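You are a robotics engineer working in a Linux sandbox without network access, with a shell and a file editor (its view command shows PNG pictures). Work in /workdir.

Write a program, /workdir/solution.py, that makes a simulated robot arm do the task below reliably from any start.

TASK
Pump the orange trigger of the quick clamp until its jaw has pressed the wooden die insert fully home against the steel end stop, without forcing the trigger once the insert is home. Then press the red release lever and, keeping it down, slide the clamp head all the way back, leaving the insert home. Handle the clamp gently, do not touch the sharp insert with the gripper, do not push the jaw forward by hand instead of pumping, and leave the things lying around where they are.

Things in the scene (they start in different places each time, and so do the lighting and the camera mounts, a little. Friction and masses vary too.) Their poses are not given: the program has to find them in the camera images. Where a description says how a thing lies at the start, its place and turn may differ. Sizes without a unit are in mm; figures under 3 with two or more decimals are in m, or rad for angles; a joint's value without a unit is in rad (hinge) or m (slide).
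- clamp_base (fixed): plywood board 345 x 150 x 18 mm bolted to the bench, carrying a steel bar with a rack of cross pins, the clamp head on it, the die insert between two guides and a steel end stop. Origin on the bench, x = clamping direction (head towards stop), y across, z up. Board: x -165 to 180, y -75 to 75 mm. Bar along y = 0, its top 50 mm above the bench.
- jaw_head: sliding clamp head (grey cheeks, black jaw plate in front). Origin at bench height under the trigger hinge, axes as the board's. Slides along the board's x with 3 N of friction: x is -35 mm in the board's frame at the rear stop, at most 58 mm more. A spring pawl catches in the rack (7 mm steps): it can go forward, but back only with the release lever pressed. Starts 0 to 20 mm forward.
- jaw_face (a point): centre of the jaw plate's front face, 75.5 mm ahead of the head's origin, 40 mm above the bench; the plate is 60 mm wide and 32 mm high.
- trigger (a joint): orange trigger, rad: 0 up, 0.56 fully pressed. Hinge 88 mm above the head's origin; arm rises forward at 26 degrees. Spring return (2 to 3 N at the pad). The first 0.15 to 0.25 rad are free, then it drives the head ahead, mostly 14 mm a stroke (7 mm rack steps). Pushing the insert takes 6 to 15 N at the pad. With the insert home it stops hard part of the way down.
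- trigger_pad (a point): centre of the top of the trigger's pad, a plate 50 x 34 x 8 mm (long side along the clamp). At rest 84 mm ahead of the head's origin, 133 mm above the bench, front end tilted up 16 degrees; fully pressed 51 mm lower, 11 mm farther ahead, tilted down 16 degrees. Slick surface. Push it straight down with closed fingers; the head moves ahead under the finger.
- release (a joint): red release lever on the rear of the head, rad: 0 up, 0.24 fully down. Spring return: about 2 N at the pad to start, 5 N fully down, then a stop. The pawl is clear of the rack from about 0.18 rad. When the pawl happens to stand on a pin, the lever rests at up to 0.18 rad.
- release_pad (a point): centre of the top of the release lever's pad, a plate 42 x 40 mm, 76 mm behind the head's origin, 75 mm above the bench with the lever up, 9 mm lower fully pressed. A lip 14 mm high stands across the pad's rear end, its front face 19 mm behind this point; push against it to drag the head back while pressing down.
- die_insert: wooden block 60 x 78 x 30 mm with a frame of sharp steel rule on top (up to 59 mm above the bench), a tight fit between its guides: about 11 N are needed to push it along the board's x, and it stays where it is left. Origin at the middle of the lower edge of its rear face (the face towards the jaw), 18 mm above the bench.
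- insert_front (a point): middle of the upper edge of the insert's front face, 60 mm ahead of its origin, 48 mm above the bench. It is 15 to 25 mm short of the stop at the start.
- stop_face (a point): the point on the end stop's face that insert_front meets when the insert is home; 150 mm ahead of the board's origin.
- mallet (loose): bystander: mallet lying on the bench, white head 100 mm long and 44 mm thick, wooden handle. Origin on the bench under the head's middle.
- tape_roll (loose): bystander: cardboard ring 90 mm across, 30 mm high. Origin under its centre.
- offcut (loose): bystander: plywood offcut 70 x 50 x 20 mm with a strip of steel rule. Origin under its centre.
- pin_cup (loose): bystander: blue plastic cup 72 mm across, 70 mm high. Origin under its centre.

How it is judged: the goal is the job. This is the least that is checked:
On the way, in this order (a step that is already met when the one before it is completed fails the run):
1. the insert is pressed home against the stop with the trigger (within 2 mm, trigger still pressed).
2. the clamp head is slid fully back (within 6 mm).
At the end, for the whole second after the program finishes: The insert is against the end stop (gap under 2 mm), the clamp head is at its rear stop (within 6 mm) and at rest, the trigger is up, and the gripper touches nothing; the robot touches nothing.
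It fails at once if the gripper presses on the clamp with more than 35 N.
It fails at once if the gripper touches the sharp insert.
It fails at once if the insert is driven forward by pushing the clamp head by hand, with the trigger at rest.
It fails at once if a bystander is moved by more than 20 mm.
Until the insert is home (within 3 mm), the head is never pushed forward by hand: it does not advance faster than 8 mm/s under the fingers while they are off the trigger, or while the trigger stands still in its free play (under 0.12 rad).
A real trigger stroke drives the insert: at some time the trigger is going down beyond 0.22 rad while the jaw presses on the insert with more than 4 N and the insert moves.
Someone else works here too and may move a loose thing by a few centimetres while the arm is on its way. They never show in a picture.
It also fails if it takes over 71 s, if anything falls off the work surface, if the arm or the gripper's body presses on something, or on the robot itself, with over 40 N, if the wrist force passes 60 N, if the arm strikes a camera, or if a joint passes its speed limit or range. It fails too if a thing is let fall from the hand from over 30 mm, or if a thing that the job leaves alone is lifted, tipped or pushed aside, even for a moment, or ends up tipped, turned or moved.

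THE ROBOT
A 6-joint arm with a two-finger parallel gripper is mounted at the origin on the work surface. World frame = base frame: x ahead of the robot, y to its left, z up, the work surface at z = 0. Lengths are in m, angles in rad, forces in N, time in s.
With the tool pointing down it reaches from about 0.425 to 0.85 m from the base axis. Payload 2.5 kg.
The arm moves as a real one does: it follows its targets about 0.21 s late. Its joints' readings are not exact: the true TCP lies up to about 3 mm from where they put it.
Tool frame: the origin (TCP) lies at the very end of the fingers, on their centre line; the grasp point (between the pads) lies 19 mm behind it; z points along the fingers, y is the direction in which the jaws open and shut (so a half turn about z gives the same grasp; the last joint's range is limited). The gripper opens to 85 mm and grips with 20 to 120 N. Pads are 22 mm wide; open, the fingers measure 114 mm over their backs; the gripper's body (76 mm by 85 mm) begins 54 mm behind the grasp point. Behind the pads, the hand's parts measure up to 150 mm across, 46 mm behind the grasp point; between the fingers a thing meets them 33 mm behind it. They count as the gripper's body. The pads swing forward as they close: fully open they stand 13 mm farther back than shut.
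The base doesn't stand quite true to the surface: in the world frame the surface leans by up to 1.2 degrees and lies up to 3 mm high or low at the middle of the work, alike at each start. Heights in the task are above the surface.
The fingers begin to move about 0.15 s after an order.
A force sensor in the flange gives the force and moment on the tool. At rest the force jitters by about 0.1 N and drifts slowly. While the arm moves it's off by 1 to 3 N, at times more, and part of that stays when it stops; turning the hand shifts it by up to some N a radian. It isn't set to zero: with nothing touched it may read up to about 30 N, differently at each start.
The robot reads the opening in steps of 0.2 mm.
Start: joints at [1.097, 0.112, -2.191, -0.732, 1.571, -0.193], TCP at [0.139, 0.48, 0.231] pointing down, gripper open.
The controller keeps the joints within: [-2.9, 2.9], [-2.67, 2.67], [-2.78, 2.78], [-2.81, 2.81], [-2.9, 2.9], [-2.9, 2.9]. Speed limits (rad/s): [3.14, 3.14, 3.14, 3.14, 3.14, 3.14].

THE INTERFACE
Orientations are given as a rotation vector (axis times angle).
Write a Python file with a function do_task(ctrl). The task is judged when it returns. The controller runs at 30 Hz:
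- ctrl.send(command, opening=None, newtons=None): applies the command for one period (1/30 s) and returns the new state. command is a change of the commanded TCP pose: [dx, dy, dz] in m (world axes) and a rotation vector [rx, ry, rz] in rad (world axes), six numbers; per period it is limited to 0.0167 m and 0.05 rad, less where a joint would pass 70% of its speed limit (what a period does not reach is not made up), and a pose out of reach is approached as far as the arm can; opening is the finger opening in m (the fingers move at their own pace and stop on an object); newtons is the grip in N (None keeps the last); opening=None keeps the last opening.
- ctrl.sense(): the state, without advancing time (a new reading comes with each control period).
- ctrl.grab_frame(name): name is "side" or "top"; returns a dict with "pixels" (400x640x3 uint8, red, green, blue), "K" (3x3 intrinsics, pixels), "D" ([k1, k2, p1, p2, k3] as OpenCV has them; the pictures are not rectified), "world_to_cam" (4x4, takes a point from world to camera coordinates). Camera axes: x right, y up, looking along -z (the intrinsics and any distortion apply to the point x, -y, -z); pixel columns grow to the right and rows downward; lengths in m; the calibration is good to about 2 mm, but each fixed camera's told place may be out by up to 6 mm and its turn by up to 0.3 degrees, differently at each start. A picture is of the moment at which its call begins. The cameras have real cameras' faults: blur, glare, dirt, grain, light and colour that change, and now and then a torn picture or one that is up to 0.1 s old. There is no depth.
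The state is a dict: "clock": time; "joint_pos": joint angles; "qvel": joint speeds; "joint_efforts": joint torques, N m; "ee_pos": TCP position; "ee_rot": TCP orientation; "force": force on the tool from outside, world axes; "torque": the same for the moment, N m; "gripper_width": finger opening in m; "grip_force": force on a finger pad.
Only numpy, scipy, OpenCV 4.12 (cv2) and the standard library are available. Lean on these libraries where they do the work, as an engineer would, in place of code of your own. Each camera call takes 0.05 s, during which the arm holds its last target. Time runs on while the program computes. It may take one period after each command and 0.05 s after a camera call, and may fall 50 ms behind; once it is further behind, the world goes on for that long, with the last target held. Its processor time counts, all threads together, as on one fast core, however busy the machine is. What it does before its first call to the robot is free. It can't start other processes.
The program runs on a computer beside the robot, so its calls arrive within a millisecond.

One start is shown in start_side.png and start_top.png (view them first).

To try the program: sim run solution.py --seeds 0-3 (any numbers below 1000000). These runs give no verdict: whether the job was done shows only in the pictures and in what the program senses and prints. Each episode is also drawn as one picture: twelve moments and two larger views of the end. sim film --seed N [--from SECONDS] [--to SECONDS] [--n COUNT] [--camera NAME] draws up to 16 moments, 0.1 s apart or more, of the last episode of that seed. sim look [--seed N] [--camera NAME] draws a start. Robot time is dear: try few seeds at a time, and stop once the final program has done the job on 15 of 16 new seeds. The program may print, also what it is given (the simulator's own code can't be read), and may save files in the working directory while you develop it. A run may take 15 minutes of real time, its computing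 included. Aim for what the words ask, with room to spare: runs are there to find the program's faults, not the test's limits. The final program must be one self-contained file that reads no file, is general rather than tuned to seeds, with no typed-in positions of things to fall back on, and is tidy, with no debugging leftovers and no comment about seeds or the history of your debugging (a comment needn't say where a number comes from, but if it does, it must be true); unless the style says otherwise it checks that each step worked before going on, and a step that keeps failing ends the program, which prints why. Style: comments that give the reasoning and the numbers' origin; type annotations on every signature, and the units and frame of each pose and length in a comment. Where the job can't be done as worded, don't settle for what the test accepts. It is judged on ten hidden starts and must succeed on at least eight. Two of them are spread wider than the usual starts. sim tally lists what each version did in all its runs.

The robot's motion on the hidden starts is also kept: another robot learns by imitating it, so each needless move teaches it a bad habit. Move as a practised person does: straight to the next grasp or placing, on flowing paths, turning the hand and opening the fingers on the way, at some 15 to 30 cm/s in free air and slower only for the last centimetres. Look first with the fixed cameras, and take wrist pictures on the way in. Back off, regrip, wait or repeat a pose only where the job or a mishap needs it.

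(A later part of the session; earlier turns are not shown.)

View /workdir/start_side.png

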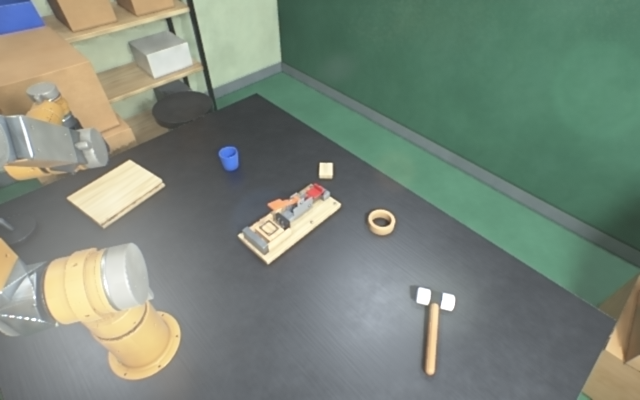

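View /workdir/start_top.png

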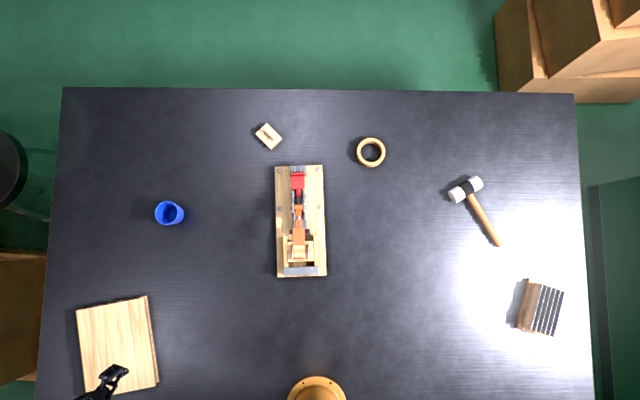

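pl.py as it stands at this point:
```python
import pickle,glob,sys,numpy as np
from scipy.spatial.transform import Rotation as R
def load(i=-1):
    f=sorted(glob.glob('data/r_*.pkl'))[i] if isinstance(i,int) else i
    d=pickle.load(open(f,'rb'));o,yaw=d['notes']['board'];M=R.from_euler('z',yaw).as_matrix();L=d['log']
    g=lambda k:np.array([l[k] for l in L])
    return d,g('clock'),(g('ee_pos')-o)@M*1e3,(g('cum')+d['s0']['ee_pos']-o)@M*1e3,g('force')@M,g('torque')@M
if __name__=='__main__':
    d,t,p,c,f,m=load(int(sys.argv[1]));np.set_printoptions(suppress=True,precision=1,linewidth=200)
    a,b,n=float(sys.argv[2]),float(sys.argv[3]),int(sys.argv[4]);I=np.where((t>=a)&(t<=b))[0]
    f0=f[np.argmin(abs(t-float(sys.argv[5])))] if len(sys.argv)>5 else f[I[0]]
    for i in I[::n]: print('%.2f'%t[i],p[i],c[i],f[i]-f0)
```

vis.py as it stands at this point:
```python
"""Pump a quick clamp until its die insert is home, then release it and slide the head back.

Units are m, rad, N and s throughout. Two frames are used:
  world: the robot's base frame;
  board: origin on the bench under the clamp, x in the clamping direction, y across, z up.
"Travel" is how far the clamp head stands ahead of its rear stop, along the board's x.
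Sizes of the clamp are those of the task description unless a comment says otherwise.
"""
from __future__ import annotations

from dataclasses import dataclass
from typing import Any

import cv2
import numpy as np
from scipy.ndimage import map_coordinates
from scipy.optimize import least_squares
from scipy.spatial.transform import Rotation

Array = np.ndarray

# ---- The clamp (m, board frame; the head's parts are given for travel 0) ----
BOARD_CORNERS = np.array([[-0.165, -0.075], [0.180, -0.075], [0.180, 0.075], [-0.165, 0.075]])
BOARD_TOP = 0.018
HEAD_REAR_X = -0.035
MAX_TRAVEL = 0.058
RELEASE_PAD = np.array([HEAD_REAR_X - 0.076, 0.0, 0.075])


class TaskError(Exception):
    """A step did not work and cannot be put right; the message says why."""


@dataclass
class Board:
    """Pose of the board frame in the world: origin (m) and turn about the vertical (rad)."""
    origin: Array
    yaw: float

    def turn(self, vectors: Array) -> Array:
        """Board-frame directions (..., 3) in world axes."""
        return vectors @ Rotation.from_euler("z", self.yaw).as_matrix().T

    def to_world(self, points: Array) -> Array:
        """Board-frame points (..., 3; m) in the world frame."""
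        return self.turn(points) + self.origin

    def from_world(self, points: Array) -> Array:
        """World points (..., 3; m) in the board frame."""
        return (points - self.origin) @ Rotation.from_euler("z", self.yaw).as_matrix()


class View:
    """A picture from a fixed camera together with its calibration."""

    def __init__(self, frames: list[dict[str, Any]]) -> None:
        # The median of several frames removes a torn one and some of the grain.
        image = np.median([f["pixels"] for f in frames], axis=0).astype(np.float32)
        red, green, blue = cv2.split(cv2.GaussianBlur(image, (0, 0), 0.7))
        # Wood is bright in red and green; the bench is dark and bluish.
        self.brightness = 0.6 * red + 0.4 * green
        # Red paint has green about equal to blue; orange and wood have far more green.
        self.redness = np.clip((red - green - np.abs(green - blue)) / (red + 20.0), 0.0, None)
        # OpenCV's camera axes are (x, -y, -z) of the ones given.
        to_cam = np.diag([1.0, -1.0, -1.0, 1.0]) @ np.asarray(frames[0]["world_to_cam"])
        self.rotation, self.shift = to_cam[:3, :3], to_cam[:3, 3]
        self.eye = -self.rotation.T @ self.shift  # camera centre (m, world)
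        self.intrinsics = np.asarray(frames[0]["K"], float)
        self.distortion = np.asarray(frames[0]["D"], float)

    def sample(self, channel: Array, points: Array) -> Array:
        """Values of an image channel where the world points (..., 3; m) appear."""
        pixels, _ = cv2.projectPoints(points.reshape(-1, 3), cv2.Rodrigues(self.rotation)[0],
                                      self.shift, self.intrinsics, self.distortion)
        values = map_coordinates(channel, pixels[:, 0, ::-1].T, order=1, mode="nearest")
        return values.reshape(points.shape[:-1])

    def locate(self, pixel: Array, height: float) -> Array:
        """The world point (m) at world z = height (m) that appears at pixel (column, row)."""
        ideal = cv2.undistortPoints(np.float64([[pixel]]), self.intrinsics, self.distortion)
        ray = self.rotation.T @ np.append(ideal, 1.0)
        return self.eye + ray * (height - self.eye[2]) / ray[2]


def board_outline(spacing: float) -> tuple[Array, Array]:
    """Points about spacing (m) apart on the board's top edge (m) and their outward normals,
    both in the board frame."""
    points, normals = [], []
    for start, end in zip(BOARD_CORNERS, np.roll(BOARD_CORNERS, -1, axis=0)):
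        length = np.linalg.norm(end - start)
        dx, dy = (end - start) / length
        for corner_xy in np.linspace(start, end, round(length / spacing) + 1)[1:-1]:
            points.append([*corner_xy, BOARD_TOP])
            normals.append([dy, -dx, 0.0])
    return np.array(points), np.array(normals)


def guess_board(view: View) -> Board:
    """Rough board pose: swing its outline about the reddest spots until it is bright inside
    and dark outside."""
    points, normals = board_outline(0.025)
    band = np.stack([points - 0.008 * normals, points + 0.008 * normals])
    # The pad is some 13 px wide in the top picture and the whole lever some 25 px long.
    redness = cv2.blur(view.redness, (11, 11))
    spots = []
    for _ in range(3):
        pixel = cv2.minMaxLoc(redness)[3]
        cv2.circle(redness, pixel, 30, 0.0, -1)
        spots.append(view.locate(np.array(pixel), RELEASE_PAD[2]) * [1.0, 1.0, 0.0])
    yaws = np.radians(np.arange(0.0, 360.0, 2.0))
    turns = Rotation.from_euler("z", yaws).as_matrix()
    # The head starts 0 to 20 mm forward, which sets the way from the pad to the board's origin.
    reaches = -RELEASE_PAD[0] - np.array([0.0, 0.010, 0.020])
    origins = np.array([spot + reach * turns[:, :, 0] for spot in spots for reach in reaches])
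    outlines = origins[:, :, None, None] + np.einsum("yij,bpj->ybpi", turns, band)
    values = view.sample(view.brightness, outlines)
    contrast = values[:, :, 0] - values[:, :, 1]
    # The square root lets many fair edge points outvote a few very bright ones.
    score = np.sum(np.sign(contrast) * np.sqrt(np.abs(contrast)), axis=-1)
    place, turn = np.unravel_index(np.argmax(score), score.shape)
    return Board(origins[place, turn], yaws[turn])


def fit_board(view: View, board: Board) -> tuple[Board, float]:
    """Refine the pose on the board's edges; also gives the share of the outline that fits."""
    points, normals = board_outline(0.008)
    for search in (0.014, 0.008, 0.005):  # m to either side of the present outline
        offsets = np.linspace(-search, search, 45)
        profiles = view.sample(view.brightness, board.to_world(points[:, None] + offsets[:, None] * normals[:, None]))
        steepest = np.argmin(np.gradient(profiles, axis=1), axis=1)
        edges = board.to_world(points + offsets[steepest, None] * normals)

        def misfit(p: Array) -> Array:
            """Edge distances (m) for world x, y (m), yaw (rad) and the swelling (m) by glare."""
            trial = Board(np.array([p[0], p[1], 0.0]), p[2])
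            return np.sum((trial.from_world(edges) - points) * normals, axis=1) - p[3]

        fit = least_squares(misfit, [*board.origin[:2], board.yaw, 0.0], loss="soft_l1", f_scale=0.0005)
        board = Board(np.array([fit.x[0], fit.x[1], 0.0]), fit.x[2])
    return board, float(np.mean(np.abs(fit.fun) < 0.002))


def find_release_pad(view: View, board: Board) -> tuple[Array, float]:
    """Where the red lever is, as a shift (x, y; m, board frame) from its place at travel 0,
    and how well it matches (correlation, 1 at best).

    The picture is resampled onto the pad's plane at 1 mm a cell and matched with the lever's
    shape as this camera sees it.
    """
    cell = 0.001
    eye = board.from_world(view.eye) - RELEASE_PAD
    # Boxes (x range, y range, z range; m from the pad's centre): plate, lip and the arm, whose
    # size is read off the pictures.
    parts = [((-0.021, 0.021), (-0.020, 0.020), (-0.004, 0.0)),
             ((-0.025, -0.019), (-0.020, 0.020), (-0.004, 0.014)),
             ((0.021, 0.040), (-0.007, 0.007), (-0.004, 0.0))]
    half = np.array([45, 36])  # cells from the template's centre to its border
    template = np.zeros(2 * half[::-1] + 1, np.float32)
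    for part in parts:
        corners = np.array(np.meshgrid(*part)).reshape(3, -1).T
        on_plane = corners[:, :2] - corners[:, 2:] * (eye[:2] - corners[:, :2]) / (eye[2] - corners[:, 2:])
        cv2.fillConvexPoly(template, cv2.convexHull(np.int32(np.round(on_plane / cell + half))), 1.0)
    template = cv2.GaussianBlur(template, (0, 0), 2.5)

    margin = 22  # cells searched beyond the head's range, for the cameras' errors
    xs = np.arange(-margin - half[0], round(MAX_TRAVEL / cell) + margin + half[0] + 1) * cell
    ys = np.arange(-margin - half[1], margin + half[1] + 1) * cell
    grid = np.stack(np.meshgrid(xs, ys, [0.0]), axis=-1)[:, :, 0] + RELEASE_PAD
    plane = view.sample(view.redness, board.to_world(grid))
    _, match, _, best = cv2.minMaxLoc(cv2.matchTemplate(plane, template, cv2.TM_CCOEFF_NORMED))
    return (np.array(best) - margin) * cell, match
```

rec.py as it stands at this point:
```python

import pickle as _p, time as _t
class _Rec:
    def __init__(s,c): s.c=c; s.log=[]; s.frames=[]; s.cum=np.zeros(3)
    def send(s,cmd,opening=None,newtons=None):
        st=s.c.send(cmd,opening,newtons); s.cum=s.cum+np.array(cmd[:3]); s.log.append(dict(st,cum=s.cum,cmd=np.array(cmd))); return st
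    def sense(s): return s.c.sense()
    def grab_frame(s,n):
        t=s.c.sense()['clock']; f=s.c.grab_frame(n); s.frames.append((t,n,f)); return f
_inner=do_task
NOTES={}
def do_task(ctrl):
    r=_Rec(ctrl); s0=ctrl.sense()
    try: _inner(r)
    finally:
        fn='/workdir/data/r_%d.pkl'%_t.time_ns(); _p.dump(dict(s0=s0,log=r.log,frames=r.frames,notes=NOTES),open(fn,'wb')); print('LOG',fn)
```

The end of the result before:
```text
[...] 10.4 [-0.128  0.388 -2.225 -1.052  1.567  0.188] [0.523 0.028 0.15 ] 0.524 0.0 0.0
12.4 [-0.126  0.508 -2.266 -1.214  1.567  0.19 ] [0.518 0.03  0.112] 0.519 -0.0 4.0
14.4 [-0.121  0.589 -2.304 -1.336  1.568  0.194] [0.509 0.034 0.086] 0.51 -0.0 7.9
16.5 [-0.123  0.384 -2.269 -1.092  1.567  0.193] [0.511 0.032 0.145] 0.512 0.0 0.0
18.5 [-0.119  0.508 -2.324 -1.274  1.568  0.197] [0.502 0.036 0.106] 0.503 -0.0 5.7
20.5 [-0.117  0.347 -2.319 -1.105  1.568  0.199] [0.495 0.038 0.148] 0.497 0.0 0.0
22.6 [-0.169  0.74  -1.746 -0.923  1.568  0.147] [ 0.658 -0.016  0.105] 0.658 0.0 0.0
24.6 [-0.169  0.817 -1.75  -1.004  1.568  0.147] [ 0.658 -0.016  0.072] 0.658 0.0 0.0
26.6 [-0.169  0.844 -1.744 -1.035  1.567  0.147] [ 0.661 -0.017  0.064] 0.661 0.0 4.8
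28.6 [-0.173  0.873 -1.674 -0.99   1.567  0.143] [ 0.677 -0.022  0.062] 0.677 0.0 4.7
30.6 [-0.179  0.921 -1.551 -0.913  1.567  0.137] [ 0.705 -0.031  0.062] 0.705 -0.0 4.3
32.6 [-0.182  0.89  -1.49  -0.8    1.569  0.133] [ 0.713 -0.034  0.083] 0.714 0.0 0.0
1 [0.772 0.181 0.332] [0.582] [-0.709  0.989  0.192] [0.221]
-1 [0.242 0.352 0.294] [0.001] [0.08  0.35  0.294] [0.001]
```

```bash
cd /workdir; python3 - <<'E'
s=open('vis.py').read()
a=s.index('from dataclasses'); b=s.index('class TaskError')
head=s[:a]+'''from collections import deque
from dataclasses import dataclass
from typing import Any

import cv2
import numpy as np
from scipy.interpolate import BPoly
from scipy.ndimage import map_coordinates
from scipy.optimize import least_squares
from scipy.spatial.transform import Rotation

Array = np.ndarray

# ---- The clamp (m, board frame; the head's parts are given at travel 0) ----
BOARD_CORNERS = np.array([[-0.165, -0.075], [0.180, -0.075], [0.180, 0.075], [-0.165, 0.075]])
BOARD_TOP = 0.018
HEAD_REAR_X = -0.035
MAX_TRAVEL = 0.058
# Stop face, less the insert's length, less the jaw's lead on the head: 49.5 mm of travel.
HOME_TRAVEL = 0.150 - 0.060 - 0.0755 - HEAD_REAR_X
RACK_STEP = 0.007
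TRIGGER_PAD = np.array([HEAD_REAR_X + 0.084, 0.0, 0.133])
RELEASE_PAD = np.array([HEAD_REAR_X - 0.076, 0.0, 0.075])
LIP_HEIGHT = 0.014

# ---- The arm ----
PERIOD = 1.0 / 30.0
LAG_PERIODS = 6       # the arm follows its targets about 0.21 s late
FREE_SPEED = 0.28     # m/s in free air
FREE_ACCEL = 0.6      # m/s^2
WORK_ACCEL = 0.2      # m/s^2 in contact
WORK_SPEED = 0.035    # m/s onto a pad and through a stroke
CREEP_SPEED = 0.012   # m/s towards a hard stop, so that the lag adds only a few N
GRIP = 30.0           # N; the fingers are only shut to make one blunt tip

# ---- Pumping ----
# The fingertip (22 mm along the clamp) stands ahead of the pad's centre, where the lever arm is
# long and the force low, and still lies well on the 50 mm pad if the camera is 10 mm out.
TRIGGER_LEAD = 0.010
# The pad rests tilted up 16 degrees, so it first meets the fingertip's front edge.
TRIGGER_TOUCH_Z = TRIGGER_PAD[2] + (TRIGGER_LEAD + 0.011) * np.tan(np.radians(16.0))
# Over a stroke the pad runs some 25 mm ahead. The finger drifts 20 mm with it: it stays on the
# pad, but always lags it and so never pushes the head forward.
STROKE_DRIFT = 0.4
# Commanded depth below first touch. The trigger's own end stop is about 55 mm down and the arm
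# yields 2 mm under load, so this gains two rack steps without striking that stop.
STROKE_DEPTH = 0.051
FREE_PLAY = (0.014, 0.024)  # depth at which the drive takes hold: 0.15 to 0.25 rad on 95 mm
FEED = 0.45                 # head travel per finger depth once it has: 14 mm in 0.33 rad
TRIGGER_SPRING = 2.5        # N at the pad
# Pushing the insert while the pawl climbs a pin was measured at up to 20 N, so a hard stop is
# only believed above that. The ceiling keeps well under the 35 N the clamp may be pressed with.
STOP_FORCE = 21.0
STOP_FORCE_CEILING = 26.0
MAX_STROKES = 9             # the whole way takes 8 even at one rack step a stroke

# ---- Releasing ----
# The lever needs 5 N at the pad's centre and more at the fingertip's front edge, nearer its hinge.
RELEASE_FORCE = 10.0
RELEASE_DRIFT = 0.55  # the pad was measured to swing back by this much per unit of descent
DRAG_SPEED = 0.06     # m/s
# The head slides with 3 N and the sensor is off by up to 3 N in motion; more is the rear stop.
REAR_STOP_FORCE = 7.5

MIN_MATCH = 0.7  # the red lever correlates at 0.8 to 0.98 in view and under 0.3 when hidden


'''
open('head.py','w').write(head+s[b:])
E
cat > body.py <<'E'


class HeadTracker:
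    """Finds the clamp and from then on reads the head's travel off the red lever."""

    def __init__(self, ctrl: Any) -> None:
        self.ctrl = ctrl
        for _ in range(3):
            top = self.look("top", 3)
            self.board, outline_share = fit_board(top, guess_board(top))
            shift, match = find_release_pad(top, self.board)
            # The head starts 0 to 20 mm forward, on the board's centre line.
            if outline_share > 0.5 and match > MIN_MATCH and np.all(np.abs(shift - [0.010, 0.0]) < [0.020, 0.012]):
                break
        else:
            raise TaskError("the clamp was not found in the top picture")
        # The lever's own y (m, board frame) takes in the bench's lean, which the outline does not.
        self.start_travel, self.centre_y = shift
        # What each camera reads at travel 0 (m). The side camera's placing error and the bench's
        # height shift its reading, so it is zeroed on the top camera.
        self.zero = {"top": 0.0}
        side_shift, side_match = find_release_pad(self.look("side", 2), self.board)
        if side_match > MIN_MATCH:
            self.zero["side"] = side_shift[0] - self.start_travel

    def look(self, camera: str, count: int) -> View:
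        """The combination of count fresh frames."""
        return View([self.ctrl.grab_frame(camera) for _ in range(count)])

    def travel(self, cameras: tuple[str, ...]) -> float | None:
        """The head's travel (m) by the first camera that sees the lever; None if none does."""
        for camera in cameras:
            if camera in self.zero:
                shift, match = find_release_pad(self.look(camera, 1), self.board)
                if match > MIN_MATCH:
                    return float(shift[0] - self.zero[camera])
        return None


class Arm:
    """Moves the fingertip (TCP) in the board frame, with the fingers shut.

    Positions are commanded ones. They differ from the true ones by a few mm, which is why all
    heights on the clamp are reckoned from where the finger first touched the trigger.
    """

    def __init__(self, ctrl: Any, board: Board) -> None:
        self.ctrl = ctrl
        self.board = board
        self.state = ctrl.sense()
        self.target = board.from_world(np.asarray(self.state["ee_pos"]))  # m, board frame
        self.targets = deque([self.target], maxlen=LAG_PERIODS + 1)

    @property
    def reached(self) -> Array:
        """The target of one lag ago, which is where the arm is now (m, board frame)."""
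        return self.targets[0]

    @property
    def force(self) -> Array:
        """Force on the tool (N, board axes), with the sensor's unknown offset still in it."""
        return self.board.from_world(self.board.origin + self.state["force"])

    def step(self, move: Array | list[float], turn: Array | tuple[float, ...] = (0.0, 0.0, 0.0)) -> None:
        """One period: shift the target by move (m, board axes) and turn it (rad, world axes)."""
        self.state = self.ctrl.send([*self.board.turn(np.asarray(move)), *turn], 0.0, GRIP)
        self.target = self.target + move
        self.targets.append(self.target)

    def halt(self, relief: list[float]) -> None:
        """Take back the motion still under way, and relief (m, board axes) more to ease the force."""
        self.step(self.reached - self.target + relief)

    def follow(self, path: Array, end_speed: float = 0.0, turn: Array | None = None) -> None:
        """Run along a finely sampled path (n, 3; m, board frame) from rest to end_speed (m/s),
        spreading turn (rotation vector, rad, world axes) over it."""
        along = np.append(0.0, np.cumsum(np.linalg.norm(np.diff(path, axis=0), axis=1)))
        heading = np.gradient(path, along, axis=0)
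        curvature = np.linalg.norm(np.gradient(heading, along, axis=0), axis=1)
        cap = np.minimum(FREE_SPEED**2, FREE_ACCEL / np.maximum(curvature, 1e-6))
        cap[0], cap[-1] = 0.0, end_speed**2
        # The fastest speeds from which every cap, behind or ahead, is met within FREE_ACCEL.
        speed = np.sqrt(np.min(cap + 2.0 * FREE_ACCEL * np.abs(along[:, None] - along), axis=1))
        times = np.append(0.0, np.cumsum(2.0 * np.diff(along) / (speed[1:] + speed[:-1])))
        ticks = np.interp(np.linspace(0.0, times[-1], int(times[-1] / PERIOD) + 2), times, along)
        for before, now in zip(ticks, ticks[1:]):
            point = np.array([np.interp(now, along, axis) for axis in path.T])
            self.step(point - self.target, np.zeros(3) if turn is None else turn * (now - before) / along[-1])


def bezier(*controls: Array | list[float]) -> Array:
    """Points (200, 3) on the Bezier curve with these control points, in their frame and units."""
    return BPoly(np.array(controls)[:, None], [0.0, 1.0])(np.linspace(0.0, 1.0, 200))


def ramp(speed: float, top: float, room: float, final: float) -> float:
    """The next speed (m/s) in contact: rising to top, and down to final within room (m)."""
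    return min(speed + WORK_ACCEL * PERIOD, top, float(np.sqrt(final**2 + 2.0 * WORK_ACCEL * max(room, 0.0))))


def trigger_point(travel: float, y: float, z: float) -> Array:
    """Where the finger begins a stroke at this travel (all m, board frame)."""
    return np.array([TRIGGER_PAD[0] + travel + TRIGGER_LEAD, y, z])


def approach_trigger(arm: Arm, tracker: HeadTracker) -> None:
    """Swing over the trigger and curve down towards it, shutting and turning the hand on the way."""
    board = arm.board
    # Bench height and lean and the arm's own error add up to some 10 mm; the rest of the
    # clearance is for reading the force sensor's offset.
    above = trigger_point(tracker.start_travel, tracker.centre_y, TRIGGER_TOUCH_Z + 0.020)
    # The curve is laid out as (radius, bearing, height) about the base: the straight line would
    # pass nearer the base than the arm reaches.
    start, goal = (np.array([np.hypot(x, y), np.arctan2(y, x), z])
                   for x, y, z in board.to_world(np.array([arm.target, above])))
    over = np.append(goal[:2], max(start[2], goal[2] + 0.05))
    radius, bearing, height = bezier(start, (start + over) / 2.0, over, over, goal).T
    path = board.from_world(np.column_stack([radius * np.cos(bearing), radius * np.sin(bearing), height]))
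    # Pointing down with the jaws across the clamp, the hand's wide side is clear of the levers.
    # Of the two such poses the one nearer the present pose is taken.
    now = Rotation.from_rotvec(arm.state["ee_rot"])
    turns = [Rotation.from_euler("xz", [np.pi, board.yaw + flip]) * now.inv() for flip in (0.0, np.pi)]
    arm.follow(path, WORK_SPEED, min(turns, key=Rotation.magnitude).as_rotvec())


def touch_trigger(arm: Arm) -> float:
    """Go on down until the trigger's spring is felt; gives the height of first touch (m, board frame)."""
    heights, forces = [], []
    while arm.reached[2] > TRIGGER_TOUCH_Z - 0.025:
        arm.step([0.0, 0.0, -WORK_SPEED * PERIOD])
        heights.append(arm.reached[2])
        forces.append(arm.force[2])
        # The spring makes a step of 2 to 3 N that lasts; the sensor's wander in steady motion is
        # slower and smaller.
        if len(forces) >= 9 and min(forces[-3:]) - np.median(forces[-12:-4]) > 1.4:
            return heights[-3]
    raise TaskError("the finger did not meet the trigger")


def stroke(arm: Arm, rest_z: float, travel: float, depth: float, stop_force: float, speed: float) -> bool:
    """Press the trigger to depth (m) below its rest height rest_z (m, board frame), with the head
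    at travel (m) and the finger already sinking at speed (m/s). True if it stopped hard first."""
    # The least depth at which the insert can be home, allowing the camera 3 mm of error.
    home_depth = FREE_PLAY[0] + (HOME_TRAVEL - travel - 0.003) / FEED
    idle = [arm.force[2]]
    while (pressed := rest_z - arm.target[2]) < depth:
        speed = min(ramp(speed, WORK_SPEED, home_depth - pressed, CREEP_SPEED),
                    ramp(speed, WORK_SPEED, depth - pressed, 0.0))
        arm.step(np.array([STROKE_DRIFT if pressed > 0.0 else 0.0, 0.0, -1.0]) * speed * PERIOD)
        # In the free play only the spring acts, which gives the sensor's offset afresh.
        if 0.002 < rest_z - arm.reached[2] < FREE_PLAY[0] - 0.003:
            idle.append(arm.force[2])
        if arm.force[2] - np.median(idle) + TRIGGER_SPRING > stop_force:
            arm.halt([-0.001, 0.0, 0.004])
            return True
    return False


def pump_home(arm: Arm, tracker: HeadTracker, rest_z: float) -> None:
    """Pump until the trigger stops hard with the head at the travel that puts the insert home.
    rest_z is the trigger's height of first touch (m, board frame); the finger is already on it."""
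    travel, depth, stop_force, speed = tracker.start_travel, STROKE_DEPTH, STOP_FORCE, WORK_SPEED
    for _ in range(MAX_STROKES):
        stopped = stroke(arm, rest_z, travel, depth, stop_force, speed)
        pressed = rest_z - arm.reached[2]
        seen = tracker.travel(("top", "side"))
        # If the arm hides the lever from both cameras, the stroke's depth tells the travel.
        travel = seen if seen is not None else travel + FEED * max(pressed - np.mean(FREE_PLAY), 0.0)
        if stopped:
            # A stiff pin or the trigger's own end stop would hold the head about a rack step short.
            if travel > HOME_TRAVEL - RACK_STEP / 2.0:
                return
            if pressed > depth - 0.008:
                depth -= 0.003
            elif stop_force < STOP_FORCE_CEILING:
                stop_force += 2.5
            else:
                raise TaskError(f"the clamp jams {1000 * (HOME_TRAVEL - travel):.0f} mm short of home")
        # The trigger must come right up for its drive to catch the next pin.
        top = trigger_point(travel, tracker.centre_y, rest_z + 0.003)
        arm.follow(bezier(arm.target, top))
        speed = 0.0
    raise TaskError(f"the insert is not home after {MAX_STROKES} strokes")


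def press_release(arm: Arm, pad_z: float) -> Array:
    """Sink onto the release pad, expected at height pad_z (m, board frame), and press it to its
    stop. Gives the force sensor's offset (N, board axes)."""
    idle = []
    speed = WORK_SPEED
    while arm.reached[2] > pad_z - 0.020:  # the lever's 9 mm, and room for the height's error
        if arm.reached[2] > pad_z + 0.006:
            idle.append(arm.force)
        offset = np.median(idle, axis=0)
        if arm.force[2] - offset[2] > 0.8 * RELEASE_FORCE:
            arm.halt([0.0, 0.0, -0.001])
            return offset
        speed = ramp(speed, WORK_SPEED, arm.target[2] - pad_z + 0.002, CREEP_SPEED)
        # The pad grips the finger, so the finger follows its swing rather than strain against it.
        arm.step(np.array([-RELEASE_DRIFT if arm.target[2] < pad_z else 0.0, 0.0, -1.0]) * speed * PERIOD)
    raise TaskError("the finger did not meet the release lever")


def drag_back(arm: Arm, offset: Array, travel: float) -> bool:
    """Keeping the lever down, draw the head back from travel (m). offset is the force sensor's
    (N, board axes). True if a stop was felt where the rear stop should be."""
    start_x, speed = arm.target[0], 0.0
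    # The finger may slip along the pad as far as the lip, 20 mm at most.
    while (drawn := start_x - arm.target[0]) < travel + 0.025:
        pull, _, push = arm.force - offset
        if pull > REAR_STOP_FORCE:
            felt_at = start_x - arm.reached[0]
            arm.halt([0.001, 0.0, 0.001])
            return felt_at > travel - 0.004
        speed = ramp(speed, DRAG_SPEED, travel - 0.004 - drawn, CREEP_SPEED)
        # 1 mm/s per N on an arm of some 3.5 N/mm is as brisk as its lag allows without ringing.
        rise = 0.001 * (push - RELEASE_FORCE)
        arm.step(np.array([-speed, 0.0, rise]) * PERIOD)
    return False


def slide_back(arm: Arm, tracker: HeadTracker, rest_z: float) -> None:
    """Go over from the trigger to the release lever, slide the head to its rear stop and let go.
    rest_z is the trigger's height of first touch (m, board frame)."""
    pad_z = RELEASE_PAD[2] + rest_z - TRIGGER_TOUCH_Z
    travel, clear_z = HOME_TRAVEL, rest_z + 0.030
    # Pressing too near the hinge is what keeps the pawl from lifting, so each retry aims farther back.
    for aim in (0.0, -0.005, -0.010):
        x, y = RELEASE_PAD[0] + travel + aim, tracker.centre_y
        above = np.array([x, y, pad_z + LIP_HEIGHT + 0.004])
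        up, over = np.append(arm.target[:2], clear_z), np.array([x, y, clear_z])
        arm.follow(bezier(arm.target, up, up, over, above + [0.0, 0.0, 0.02], above), WORK_SPEED)
        felt = drag_back(arm, press_release(arm, pad_z), travel)
        # The lip swings forward as the lever rises, so the finger leaves on the same slant.
        arm.follow(arm.target + bezier([0.0, 0.0, 0.0], [0.0, 0.0, 0.003], [0.012, 0.0, 0.020], [0.012, 0.0, 0.050]))
        for _ in range(LAG_PERIODS):
            arm.step([0.0, 0.0, 0.0])
        # The arm now hides the lever from above. The side camera is good to about 5 mm only, so it
        # serves to catch a head left well forward; the felt stop is the fine check.
        seen = tracker.travel(("side",))
        if felt and (seen is None or seen < 0.010):
            return
        if seen is not None:
            travel = float(np.clip(seen, 0.0, HOME_TRAVEL))
        clear_z = arm.target[2] + 0.005
    raise TaskError("the head could not be slid back to its rear stop")


def do_task(ctrl: Any) -> None:
    """Do the job; if a step fails for good, lift the hand clear and say why."""
    arm = None
    try:
        tracker = HeadTracker(ctrl)
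        arm = Arm(ctrl, tracker.board)
        approach_trigger(arm, tracker)
        rest_z = touch_trigger(arm)
        pump_home(arm, tracker, rest_z)
        slide_back(arm, tracker, rest_z)
        print("Done: the insert is home and the head is at its rear stop.")
    except TaskError as error:
        if arm is not None:
            arm.follow(bezier(arm.target, arm.target + [0.0, 0.0, 0.07]))
        print(f"Stopped: {error}.")
E
cat head.py body.py > solution.py
cat > rec.py <<'E'

import pickle as _p, time as _t
NOTES={'ev':[]}
_C=[None]
class _Rec:
    def __init__(s,c): s.c=c; s.log=[]; s.frames=[]; s.cum=np.zeros(3)
    def send(s,cmd,opening=None,newtons=None):
        st=s.c.send(cmd,opening,newtons); s.cum=s.cum+np.array(cmd[:3]); s.log.append(dict(st,cum=s.cum,cmd=np.array(cmd))); return st
    def sense(s): return s.c.sense()
    def grab_frame(s,n):
        t=s.c.sense()['clock']; f=s.c.grab_frame(n); s.frames.append((t,n,f)); return f
def _wrap(name):
    fn=globals()[name]
    def w(*a,**k):
        t0=_C[0].sense()['clock']; r=fn(*a,**k); t1=_C[0].sense()['clock']
        if name=='fit_board': NOTES['board']=(r[0].origin,r[0].yaw); rr=(r[0].origin,r[0].yaw,r[1])
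        else: rr=r
        NOTES['ev'].append((name,t0,t1,[x for x in a if isinstance(x,float)],rr)); return r
    globals()[name]=w
for _n in ('fit_board','find_release_pad','approach_trigger','touch_trigger','stroke','press_release','drag_back'): _wrap(_n)
_inner=do_task
def do_task(ctrl):
    r=_Rec(ctrl); s0=ctrl.sense(); _C[0]=ctrl
    try: _inner(r)
    finally:
        fn='/workdir/data/r_%d.pkl'%_t.time_ns(); _p.dump(dict(s0=s0,log=r.log,frames=r.frames,notes=NOTES),open(fn,'wb')); print('LOG',fn)
E
cat > summ.py <<'E'
from pl import *
import re
np.set_printoptions(suppress=True,precision=1,linewidth=200)
for line in sys.stdin:
    line=line.rstrip()
    if 'LOG' not in line:
        if 'printed' not in line and 'drawn' not in line: print(line)
        continue
    fn=line.split()[-1];print('   ',fn);d,t,p,c,f,m=load(fn)
    for n,t0,t1,a,r in d['notes']['ev']:
        I=np.where((t>t0)&(t<=t1+.25))[0]; e=np.searchsorted(t,t1-1e-6)
        if n=='fit_board': print('    board',r[0][:2]*1e3,'yaw %.0f q %.2f'%(np.degrees(r[1]),r[2]))
        elif n=='find_release_pad': print('        pad',r[0]*1e3,'%.2f'%r[1])
        elif n=='touch_trigger':
            z0=np.median(f[I[2:8]],0);rz=r*1e3+3.3;print('    touch t=%.1f z=%.1f  noise'%(t1,rz),(f[I[0]:e+1,2]-z0[2])[-16:])
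        elif n=='stroke':
            D=rz-p[I,2];J=I[(D>3)&(D<11)];z=np.median(f[J],0)-[-.7,0,2.5];F=f[I]-z
            eng=D[np.argmax((F[:,2]>4.8)&(D>6))]
            pk=lambda a,b:F[(D>a)&(D<b)&(I<=e),2].max(initial=0)
            print('    stroke %.1f-%.1f hard=%d engage %.1f depth %.1f bumps %.1f %.1f %.1f peak fz %.1f |F| %.1f'%(t0,t1,r,eng,D.max(),pk(10,28),pk(28,43),pk(43,70),F[:,2].max(),np.linalg.norm(F,axis=1).max()))
        elif n=='press_release':
            off=r;F=f[I]-off;print('    press %.1f-%.1f x %.1f z-rest %.1f F'%(t0,t1,p[e,0],p[e,2]-rz),f[e]-off);x0=p[e,0]
        elif n=='drag_back':
            F=f[I]-off;K=I[5:max(6,len(I)-25)];A=f[(t>t1+.3)&(t<t1+.8)]-off
            print('    drag %.1f-%.1f ok=%d x_end %.1f dist %.1f midFx %.1f..%.1f midFz %.1f..%.1f zrange %.1f peak'%(t0,t1,r,p[I,0].min(),x0-p[I,0].min(),(f[K]-off)[:,0].min(),(f[K]-off)[:,0].max(),(f[K]-off)[:,2].min(),(f[K]-off)[:,2].max(),np.ptp(p[K,2])),F.max(0),'lift',A.min(0),A.max(0))
E
cat solution.py rec.py > dev.py; sim run dev.py --seeds 0-2 | python3 summ.py
```

```text
seed 0: ran (16.32 s, 0.08 s of it while the program computed)
  peaks (forces smoothed over 0.04 s; joint_speed as a share of its limit): {'wrist_N': 23.65, 'joint_speed': 0.37}
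    Stopped: the finger did not meet the release lever.
    /workdir/data/r_1799213943179913661.pkl
    board [601.   -0.2] yaw 162 q 0.92
        pad [11. -3.] 0.95
        pad [24.  9.] 0.90
    touch t=4.5 z=130.8  noise [-0.1  0.3  0.6  0.9  0.2  0.3  0.2  0.5  0.3  0.1 -0.2  0.5  1.   1.9  2.1  2.1]
    stroke 4.5-5.7 hard=0 engage 15.8 depth 48.9 bumps 9.2 12.4 8.6 peak fz 12.4 |F| 13.1
        pad [27. -3.] 0.96
    stroke 6.4-8.1 hard=0 engage 14.1 depth 48.5 bumps 12.1 18.9 13.7 peak fz 18.9 |F| 20.1
        pad [38. -3.] 0.97
    stroke 8.7-10.5 hard=1 engage 15.0 depth 35.8 bumps 16.1 22.3 0.0 peak fz 22.4 |F| 23.8
        pad [49. -3.] 0.96
seed 1: ran (18.63 s)
  peaks (forces smoothed over 0.04 s; joint_speed as a share of its limit): {'wrist_N': 22.61, 'joint_speed': 0.28}
    Done: the insert is home and the head is at its rear stop.
    /workdir/data/r_1799213946513629722.pkl
    board [563.3 180.4] yaw 196 q 0.96
        pad [5. 0.] 0.90
        pad [10. 20.] 0.90
    touch t=3.8 z=133.2  noise [ 0.1 -0.   0.1  0.7  0.6  0.1 -0.1 -0.6 -0.7 -0.7 -0.7 -0.8 -0.5  0.9  1.4  1.3]
    stroke 3.8-5.0 hard=0 engage 18.1 depth 49.4 bumps 8.6 11.1 7.6 peak fz 11.1 |F| 11.7
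        pad [13.  0.] 0.94
    stroke 5.7-7.4 hard=0 engage 17.7 depth 49.0 bumps 9.5 12.4 8.8 peak fz 14.4 |F| 15.6
        pad [30.  0.] 0.93
    stroke 8.1-9.8 hard=0 engage 16.4 depth 49.1 bumps 15.9 19.2 14.7 peak fz 19.2 |F| 20.4
        pad [43.  0.] 0.95
    stroke 10.4-11.9 hard=1 engage 16.4 depth 24.4 bumps 22.5 0.0 0.0 peak fz 22.5 |F| 23.2
        pad [49. -1.] 0.96
    press 13.4-15.0 x -69.9 z-rest -73.9 F [ 3.5 -0.5 12.2]
    drag 15.0-16.5 ok=1 x_end -119.1 dist 49.2 midFx 3.5..4.6 midFz 8.6..10.7 zrange 0.5 peak [ 9.6  0.4 13.6] lift [-1.7 -1.  -0.9] [1.2 0.5 2.5]
        pad [ 4. 21.] 0.90
seed 2: ran (17.3 s, 0.05 s of it while the program computed)
  peaks (forces smoothed over 0.04 s; joint_speed as a share of its limit): {'wrist_N': 24.09, 'joint_speed': 0.29}
    Done: the insert is home and the head is at its rear stop.
    /workdir/data/r_1799213945208846650.pkl
    board [620.1  11.3] yaw 165 q 0.98
        pad [10. -3.] 0.95
        pad [15. -3.] 0.91
    touch t=4.5 z=130.8  noise [ 0.   0.1 -0.6 -0.2  0.1  0.4  0.2  0.6  0.6 -0.   0.1 -0.1  0.7  2.2  2.9  2.8]
    stroke 4.5-5.7 hard=0 engage 15.6 depth 47.4 bumps 8.4 14.6 17.2 peak fz 21.2 |F| 24.2
        pad [29. -3.] 0.95
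    stroke 6.4-8.1 hard=0 engage 14.1 depth 48.3 bumps 15.7 19.8 14.4 peak fz 19.8 |F| 21.7
        pad [41. -3.] 0.95
    stroke 8.7-10.8 hard=1 engage 14.1 depth 35.0 bumps 16.4 22.6 0.0 peak fz 22.6 |F| 24.4
        pad [50. -2.] 0.94
    press 12.3-13.7 x -67.4 z-rest -70.6 F [ 3.5  1.  12.6]
    drag 13.7-15.2 ok=1 x_end -116.6 dist 49.2 midFx 3.0..4.2 midFz 9.6..10.9 zrange 0.2 peak [10.6  2.2 14.3] lift [-2.4 -1.5 -1.9] [1.  0.7 4.2]
        pad [ 2. -3.] 0.89
3 run
```

```bash
cd /workdir; ls -t data/r_* | head -3; cat > pl2.py <<'E'
from pl import *
d,t,p,c,f,m=load(sys.argv[1]);np.set_printoptions(suppress=True,precision=1,linewidth=200)
a,b,n=float(sys.argv[2]),float(sys.argv[3]),int(sys.argv[4]);I=np.where((t>=a)&(t<=b))[0]
f0=f[np.argmin(abs(t-float(sys.argv[5])))]
for i in I[::n]: print('%.2f'%t[i],p[i],c[i],f[i]-f0)
E
python3 pl2.py data/r_1799213943179913661.pkl 10.3 14.6 2 12.1; echo;  python3 pl2.py data/r_1799213946513629722.pkl 13.3 15.4 2 13.5; echo; python3 pl2.py data/r_1799213945208846650.pkl 4.3 6.9 1 4.3
```

```text
data/r_1799213946513629722.pkl
data/r_1799213945208846650.pkl
data/r_1799213943179913661.pkl
10.30 [112.5 -20.7  97. ] [112.2  -3.   89.2] [ 6.   1.8 15.9]
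10.37 [112.7 -20.8  96.3] [112.5  -3.   88.4] [ 6.7  2.  17.1]
10.43 [112.7 -20.8  95.8] [112.8  -3.   87.6] [ 7.4  2.1 18.9]
10.50 [112.8 -20.8  95.3] [113.2  -3.   86.8] [ 8.6  2.1 21.2]
10.62 [112.9 -20.8  95. ] [111.2  -3.   93.9] [ 8.4  2.4 22. ]
10.68 [112.9 -20.7  95.9] [111.2  -3.   96.1] [ 3.9  1.5 17.9]
10.75 [112.8 -20.7  97.1] [111.2  -3.  101.3] [ 0.8  1.  12.2]
10.82 [113.2 -20.6  98.6] [110.9  -3.  109. ] [-1.2  0.8  6.1]
10.88 [115.2 -20.2 100.3] [109.8  -3.  119.2] [0.5 0.3 1.3]
10.95 [115.9 -20.  105.1] [106.8  -3.  128.4] [-0.3  0.7 -0.9]
11.02 [114.8 -20.3 112.7] [102.1  -3.  135.2] [0.1 1.2 0.4]
11.08 [112.1 -20.7 121.3] [ 95.1  -3.  140.4] [ 0.7  1.4 -0.1]
11.15 [108.6 -20.9 128.7] [ 85.1  -3.  144.4] [1.8 0.7 0.4]
11.22 [103.3 -21.  134.9] [ 71.9  -3.  146.8] [ 2.3  0.5 -1.3]
11.28 [ 95.8 -21.  139.6] [ 55.9  -3.  147.4] [ 1.9  0.9 -0.2]
11.35 [ 85.2 -21.3 144. ] [ 37.8  -3.  146.2] [2.5 0.9 0.4]
11.42 [ 71.8 -22.4 147. ] [ 19.6  -3.  143.4] [ 0.7  2.  -0.9]
11.48 [ 56.8 -23.5 147.4] [  1.8  -3.  139.1] [ 1.2  0.7 -0.9]
11.55 [ 40.7 -25.  146.2] [-15.6  -3.  133.1] [ 1.2  0.5 -0.2]
11.62 [ 24.  -26.5 143.4] [-31.4  -3.  125.6] [1.2 1.3 0.6]
11.68 [  7.4 -28.  138.9] [-43.7  -3.  117.2] [-0.2  1.3  1.7]
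11.75 [ -8.3 -29.4 132.9] [-52.5  -3.  108.4] [-0.3  1.6  0.5]
11.82 [-21.8 -30.5 125.5] [-58.1  -3.   99.5] [0.5 1.  0.4]
11.88 [-32.7 -31.3 117.2] [-60.7  -3.   91.2] [-0.5  1.4  0.1]
11.95 [-40.2 -31.7 108. ] [-61.4  -3.   85.1] [-1.8  0.5 -0.5]
12.02 [-45.  -32.   99.1] [-61.5  -3.   81.5] [-0.1  1.7 -1.2]
12.08 [-48.1 -32.2  91.8] [-61.5  -3.   79.2] [0. 0. 0.]
12.15 [-50.1 -32.3  86.5] [-61.5  -3.   76.8] [-0.4  0.3 -0.9]
12.22 [-52.1 -32.5  83.9] [-61.5  -3.   74.5] [ 0.8  0.4 -0.1]
12.28 [-53.8 -32.7  82.2] [-61.5  -3.   72.2] [1.1 0.1 0.1]
12.35 [-54.7 -32.8  80.2] [-61.5  -3.   69.8] [ 0.9 -0.3  0.5]
12.42 [-55.1 -32.8  77.9] [-61.5  -3.   67.5] [ 1.6  0.3 -0.2]
12.48 [-55.4 -32.7  75.6] [-61.5  -3.   65.2] [ 0.1 -0.2  0.5]
12.55 [-55.6 -32.7  73.3] [-61.5  -3.   62.9] [ 0.3 -0.2  0.6]
12.62 [-55.7 -32.7  70.9] [-62.3  -3.   61.4] [0.6 0.1 0.4]
12.68 [-55.9 -32.7  68.6] [-62.8  -3.   60.6] [ 0.6  0.6 -0.2]
12.75 [-56.1 -32.6  66.7] [-63.2  -3.   59.8] [0.9 0.2 0.5]
12.82 [-56.6 -32.7  65.3] [-63.6  -3.   59. ] [ 0.3 -0.1 -0.2]
12.88 [-57.2 -32.7  64.4] [-64.1  -3.   58.2] [0.4 0.1 0.4]
12.95 [-57.6 -32.8  63.5] [-64.5  -3.   57.4] [0.2 0.8 0.3]
13.02 [-58.1 -32.8  62.6] [-65.   -3.   56.6] [-0.4  0.6  0.1]
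13.08 [-58.5 -32.8  61.7] [-65.4  -3.   55.8] [-0.2  0.1  0.8]
13.15 [-58.9 -32.9  60.9] [-65.8  -3.   55. ] [-0.1  0.3  0.2]
13.22 [-59.4 -33.   60.1] [-66.3  -3.   54.2] [0.5 0.3 0.7]
13.28 [-59.8 -33.2  59.4] [-66.7  -3.   53.4] [0.9 0.7 0.7]
13.35 [-60.3 -33.3  58.7] [-67.2  -3.   52.6] [1.3 0.2 1.6]
13.42 [-60.8 -33.3  57.9] [-67.6  -3.   51.8] [ 1.7 -0.4  1.6]
13.48 [-61.2 -33.4  57.1] [-68.  -3.  51.] [ 2.1 -0.6  1.6]
13.55 [-61.7 -33.4  56.3] [-68.5  -3.   50.2] [ 1.6 -1.   1.7]
13.62 [-62.1 -33.4  55.5] [-68.9  -3.   49.4] [ 1.2 -0.6  1.8]
13.68 [-62.6 -33.4  54.7] [-69.4  -3.   48.6] [ 0.8 -0.6  2. ]
13.75 [-63.  -33.4  53.8] [-69.8  -3.   47.8] [ 0.7 -0.8  2.1]
13.82 [-63.4 -33.4  53. ] [-70.2  -3.   47. ] [ 0.7 -0.7  2.1]
13.88 [-63.7 -33.5  52. ] [-70.7  -3.   46.2] [ 1.3 -1.7  1.5]
13.95 [-63.8 -33.6  50.9] [-71.1  -3.   45.4] [ 2.4 -1.2  1.7]
14.02 [-64.2 -33.6  50.1] [-71.6  -3.   44.6] [ 1.8 -1.6  1.6]
14.08 [-64.6 -33.6  49.3] [-72.   -3.   43.8] [ 2.  -1.7  1.9]
14.15 [-65.1 -33.6  48.5] [-72.4  -3.   43. ] [ 2.3 -2.2  1.5]
14.22 [-65.6 -33.6  47.8] [-72.9  -3.   42.2] [ 1.9 -1.5  1.6]
14.28 [-66.1 -33.6  47. ] [-73.3  -3.   41.4] [ 2.1 -1.5  1.6]
14.35 [-66.6 -33.6  46.3] [-73.5  -3.   41.3] [ 1.7 -1.5  1.6]
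14.42 [-67.  -33.6  45.5] [-73.5  -3.   43.8] [ 1.3 -1.6  1.8]
14.48 [-67.2 -33.6  45.3] [-73.5  -3.   48.9] [ 2.  -1.2  1.1]
14.55 [-67.2 -33.6  45.8] [-73.5  -3.   56.5] [ 1.1 -1.4  0.8]

13.32 [-46.6  -0.6 110. ] [-61.4   0.   87.4] [-1.7 -0.8  0.5]
13.38 [-51.6  -0.7 101.1] [-61.5   0.   83.8] [-0.5 -0.3 -0.2]
13.45 [-54.8  -0.8  93.8] [-61.5   0.   81.5] [-0.2  0.3  0.8]
13.52 [-56.7  -0.9  88.5] [-61.5   0.   79.1] [-0.3 -0.2 -0.3]
13.58 [-58.7  -1.   85.9] [-61.5   0.   76.8] [ 0.6  0.2 -0. ]
13.65 [-60.5  -1.   84.3] [-61.5   0.   74.5] [-0.6  0.2  0. ]
13.72 [-61.4  -1.1  82.3] [-61.5   0.   72.1] [ 0.3 -0.3 -0.1]
13.78 [-61.8  -1.1  80.1] [-61.5   0.   69.8] [-0.2  0.  -0.2]
13.85 [-62.1  -1.1  77.9] [-61.5   0.   67.5] [-0.5 -0.6 -0.4]
13.92 [-62.3  -1.1  75.5] [-61.5   0.   65.2] [ 0.2 -0.5 -0.1]
13.98 [-62.4  -1.1  73.2] [-62.3   0.   63.7] [-0.1 -0.4  0.8]
14.05 [-62.5  -1.1  70.9] [-62.7   0.   62.9] [-0.3  0.2  0.9]
14.12 [-62.8  -1.1  69. ] [-63.2   0.   62.1] [-0.3  0.   0.3]
14.18 [-63.3  -1.1  67.7] [-63.6   0.   61.3] [-0.9  0.4  0.9]
14.25 [-63.8  -1.1  66.7] [-64.1   0.   60.5] [-0.3  0.   1.2]
14.32 [-64.4  -1.   66. ] [-64.5   0.   59.7] [ 1.6 -0.3  2. ]
14.38 [-65.   -1.   65.3] [-64.9   0.   58.9] [ 1.6 -0.2  2.5]
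14.45 [-65.6  -1.   64.6] [-65.4   0.   58.1] [ 1.6 -0.7  2.7]
14.52 [-66.2  -1.   63.9] [-65.8   0.   57.3] [ 1.  -0.7  3.3]
14.58 [-66.7  -1.   63.2] [-66.3   0.   56.5] [ 0.3 -0.8  3.8]
14.65 [-67.3  -1.   62.5] [-66.7   0.   55.7] [-0.2 -0.4  4.7]
14.72 [-67.8  -1.   61.7] [-67.1   0.   54.9] [-0.7 -0.3  5.4]
14.78 [-68.3  -1.   61. ] [-67.6   0.   54.1] [-1.1 -0.   5.7]
14.85 [-68.8  -1.   60.2] [-68.    0.   53.3] [-1.3 -0.7  6.3]
14.92 [-69.3  -1.   59.5] [-68.5   0.   52.5] [-0.4 -1.2  7. ]
14.98 [-69.9  -0.9  59.2] [-67.4   0.   53.5] [ 3.3 -0.5 12.1]
15.05 [-70.7  -0.9  59.2] [-68.    0.   53.6] [ 3.1 -0.9 12.7]
15.12 [-70.7  -0.9  59.2] [-69.6   0.   53.8] [ 3.4 -0.4 12.4]
15.18 [-71.   -0.9  59.3] [-72.   0.  54.] [ 3.6 -0.4 10.6]
15.25 [-71.9  -1.   59.3] [-75.4   0.   54. ] [ 3.5 -0.6  9.4]
15.32 [-73.5  -1.   59.3] [-79.4   0.   53.9] [ 3.4 -0.7  9.1]
15.38 [-75.9  -1.   59.2] [-83.4   0.   53.9] [3.2 0.4 9.9]

4.30 [ 68.6  -4.5 134.4] [ 69.  -3. 124.] [0. 0. 0.]
4.33 [ 68.5  -4.5 133.2] [ 69.   -3.  122.8] [-0.5 -0.2 -0.2]
4.37 [ 68.5  -4.5 132. ] [ 69.   -3.  121.7] [ 0.4 -0.   0.7]
4.40 [ 68.3  -4.5 131.1] [ 69.   -3.  120.5] [-0.1 -0.4  2.1]
4.43 [ 68.   -4.5 130.3] [ 69.   -3.  119.3] [ 0.3 -0.4  2.8]
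4.47 [ 67.9  -4.6 129.3] [ 69.   -3.  118.2] [ 0.5 -0.8  2.7]
4.50 [ 68.   -4.6 128.1] [ 69.5  -3.  117. ] [ 1.3 -1.2  2.8]
4.53 [ 68.1  -4.5 126.7] [ 69.9  -3.  115.8] [ 1.6 -0.1  3.2]
4.57 [ 68.3  -4.5 125.4] [ 70.4  -3.  114.7] [ 0.4 -0.7  2.8]
4.60 [ 68.4  -4.5 124.2] [ 70.9  -3.  113.5] [ 0.5 -0.2  2.7]
4.63 [ 68.7  -4.4 123. ] [ 71.3  -3.  112.3] [ 0.7 -0.1  2.8]
4.67 [ 69.   -4.4 121.8] [ 71.8  -3.  111.2] [ 0.7 -0.1  2.7]
4.70 [ 69.3  -4.4 120.5] [ 72.3  -3.  110. ] [0.5 0.6 2.9]
4.73 [ 69.7  -4.3 119.3] [ 72.7  -3.  108.8] [ 0.  -0.4  3. ]
4.77 [ 70.1  -4.3 118.1] [ 73.2  -3.  107.7] [ 0.4 -0.6  1.9]
4.80 [ 70.5  -4.2 117. ] [ 73.7  -3.  106.5] [ 0.9 -0.6  3.4]
4.83 [ 70.7  -4.2 116.1] [ 74.1  -3.  105.3] [ 0.7 -0.5  4.2]
4.87 [ 70.8  -4.2 115.2] [ 74.6  -3.  104.2] [ 1.5 -0.1  6.7]
4.90 [ 70.9  -4.2 114.4] [ 75.1  -3.  103. ] [1.6 0.1 7. ]
4.93 [ 71.2  -4.2 113.4] [ 75.5  -3.  101.8] [2.3 0.1 7.6]
4.97 [ 71.5  -4.1 112.4] [ 76.   -3.  100.7] [2.6 0.3 8.2]
5.00 [ 71.9  -4.1 111.3] [76.5 -3.  99.5] [ 3.  -0.2  7.9]
5.03 [ 72.2  -4.1 110.3] [76.9 -3.  98.3] [ 3.5 -0.2  8.7]
5.07 [ 72.6  -4.2 109.3] [77.4 -3.  97.2] [2.7 0.2 8.3]
5.10 [ 73.3  -4.1 107.8] [77.9 -3.  96. ] [1.3 0.3 5.1]
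5.13 [ 74.3  -4.  106. ] [78.3 -3.  94.8] [2.5 0.5 4.9]
5.17 [ 75.   -4.  104.6] [78.8 -3.  93.7] [2.1 0.3 4.3]
5.20 [ 75.6  -4.  103.3] [79.3 -3.  92.5] [ 2.  -0.   3.3]
5.23 [ 76.1  -3.9 102. ] [79.7 -3.  91.3] [3.2 0.3 5.6]
5.27 [ 76.4  -4.  101. ] [80.2 -3.  90.2] [2.9 0.5 6.3]
5.30 [ 76.5  -4.  100.3] [80.7 -3.  89. ] [4.6 0.3 9.1]
5.33 [76.7 -4.1 99.5] [81.1 -3.  87.8] [4.4 0.6 9.8]
5.37 [77.  -4.1 98.6] [81.6 -3.  86.7] [ 5.7  0.2 11. ]
5.40 [77.3 -4.2 97.5] [82.1 -3.  85.5] [ 6.2  0.4 12.3]
5.43 [77.7 -4.2 96.5] [82.5 -3.  84.3] [ 6.8  0.4 13.6]
5.47 [78.1 -4.3 95.5] [83.  -3.  83.2] [ 6.9  1.1 13.8]
5.50 [78.6 -4.4 94.2] [83.5 -3.  82. ] [4.7 0.4 8.3]
5.53 [79.7 -4.3 92.4] [83.9 -3.  80.8] [ 6.3 -0.1  8.8]
5.57 [80.6 -4.3 90.8] [84.4 -3.  79.7] [ 4.6 -0.5  6.4]
5.60 [80.7 -4.3 89.8] [84.9 -3.  78.5] [ 4.4 -0.4 10.3]
5.63 [80.8 -4.3 89.2] [85.3 -3.  77.5] [ 7.7  0.8 14.1]
5.67 [81.1 -4.3 88.3] [85.5 -3.  76.9] [ 8.7  1.5 14.9]
5.70 [81.5 -4.3 87.2] [85.7 -3.  76.5] [ 9.3  1.5 17.5]
5.78 [82.4 -4.3 85.2] [85.7 -3.  76.8] [12.3  2.1 21.5]
5.82 [82.7 -4.3 84.4] [85.7 -3.  77.7] [12.9  2.4 21.2]
5.85 [83.1 -4.3 83.8] [85.8 -3.  79.2] [13.   2.8 21.3]
5.88 [83.3 -4.3 83.4] [85.9 -3.  81.2] [12.1  2.6 20.8]
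5.92 [83.4 -4.3 83.4] [86.  -3.  83.9] [11.5  2.  19.9]
5.95 [83.4 -4.3 83.5] [86.2 -3.  87.2] [10.5  1.7 18.7]
5.98 [83.5 -4.3 83.9] [86.3 -3.  91.1] [ 7.3  1.2 15.7]
6.02 [83.5 -4.2 84.9] [86.5 -3.  95.6] [ 3.1  0.  10.1]
6.05 [83.7 -4.2 86.2] [ 86.7  -3.  100.7] [ 0.5 -0.6  4.7]
6.08 [84.9 -3.9 87.2] [ 87.   -3.  106.2] [ 1.  -0.1  0.5]
6.12 [86.1 -3.8 88.9] [ 87.2  -3.  111.3] [ 1.2  0.1 -0.8]
6.15 [86.7 -3.7 91.8] [ 87.4  -3.  115.8] [ 0.9 -0.7 -1.2]
6.18 [86.8 -3.7 95.7] [ 87.5  -3.  119.7] [ 1.2 -0.7 -1.2]
6.22 [ 86.6  -3.7 100.1] [ 87.7  -3.  123. ] [-0.4  0.2  0.5]
6.25 [ 86.6  -3.7 104.7] [ 87.8  -3.  125.7] [-0.4  0.9  0.9]
6.28 [ 87.   -3.7 108.7] [ 87.9  -3.  127.8] [ 0.5  0.8 -0.5]
6.32 [ 87.3  -3.7 112.6] [ 88.   -3.  129.3] [0.1 0.3 0.3]
6.35 [ 87.3  -3.8 116.5] [ 88.   -3.  130.2] [ 0.8 -0.6  0.8]
6.38 [ 87.2  -3.8 120.1] [ 88.   -3.  130.5] [ 0.5 -0.1  0.4]
6.42 [ 87.1  -3.9 123.2] [ 88.   -3.  130.3] [ 0.4 -0.3  0.8]
6.45 [ 87.3  -3.9 125.6] [ 88.   -3.  129.8] [0.5 0.2 1.4]
6.48 [ 87.4  -3.9 127.5] [ 88.   -3.  129.2] [0.7 0.  0.9]
6.52 [ 87.4  -4.  129. ] [ 88.   -3.  128.3] [0.6 1.  0.8]
6.55 [ 87.4  -4.  130. ] [ 88.   -3.  127.2] [-0.1  0.4  0.9]
6.58 [ 87.5  -4.1 130.5] [ 88.5  -3.  126. ] [-0.   0.5  0.7]
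6.62 [ 87.6  -4.1 130.7] [ 88.9  -3.  124.8] [0.4 0.5 0.8]
6.65 [ 87.6  -4.1 130.5] [ 89.4  -3.  123.7] [0.1 0.4 0.6]
6.68 [ 87.8  -4.1 130.3] [ 89.9  -3.  122.5] [0.3 0.3 0.3]
6.72 [ 87.7  -4.1 130.3] [ 90.3  -3.  121.3] [0.4 0.4 1.1]
6.75 [ 87.7  -4.3 129.9] [ 90.8  -3.  120.2] [0.1 0.  1.8]
6.78 [ 88.   -4.3 129.2] [ 91.3  -3.  119. ] [0.1 0.6 1.6]
6.82 [ 88.4  -4.3 128.2] [ 91.7  -3.  117.8] [-0.2 -0.1  2.3]
6.85 [ 89.   -4.3 127. ] [ 92.2  -3.  116.7] [0.1 0.4 2.3]
6.88 [ 89.5  -4.2 125.7] [ 92.7  -3.  115.5] [-0.1  0.1  2.4]
```

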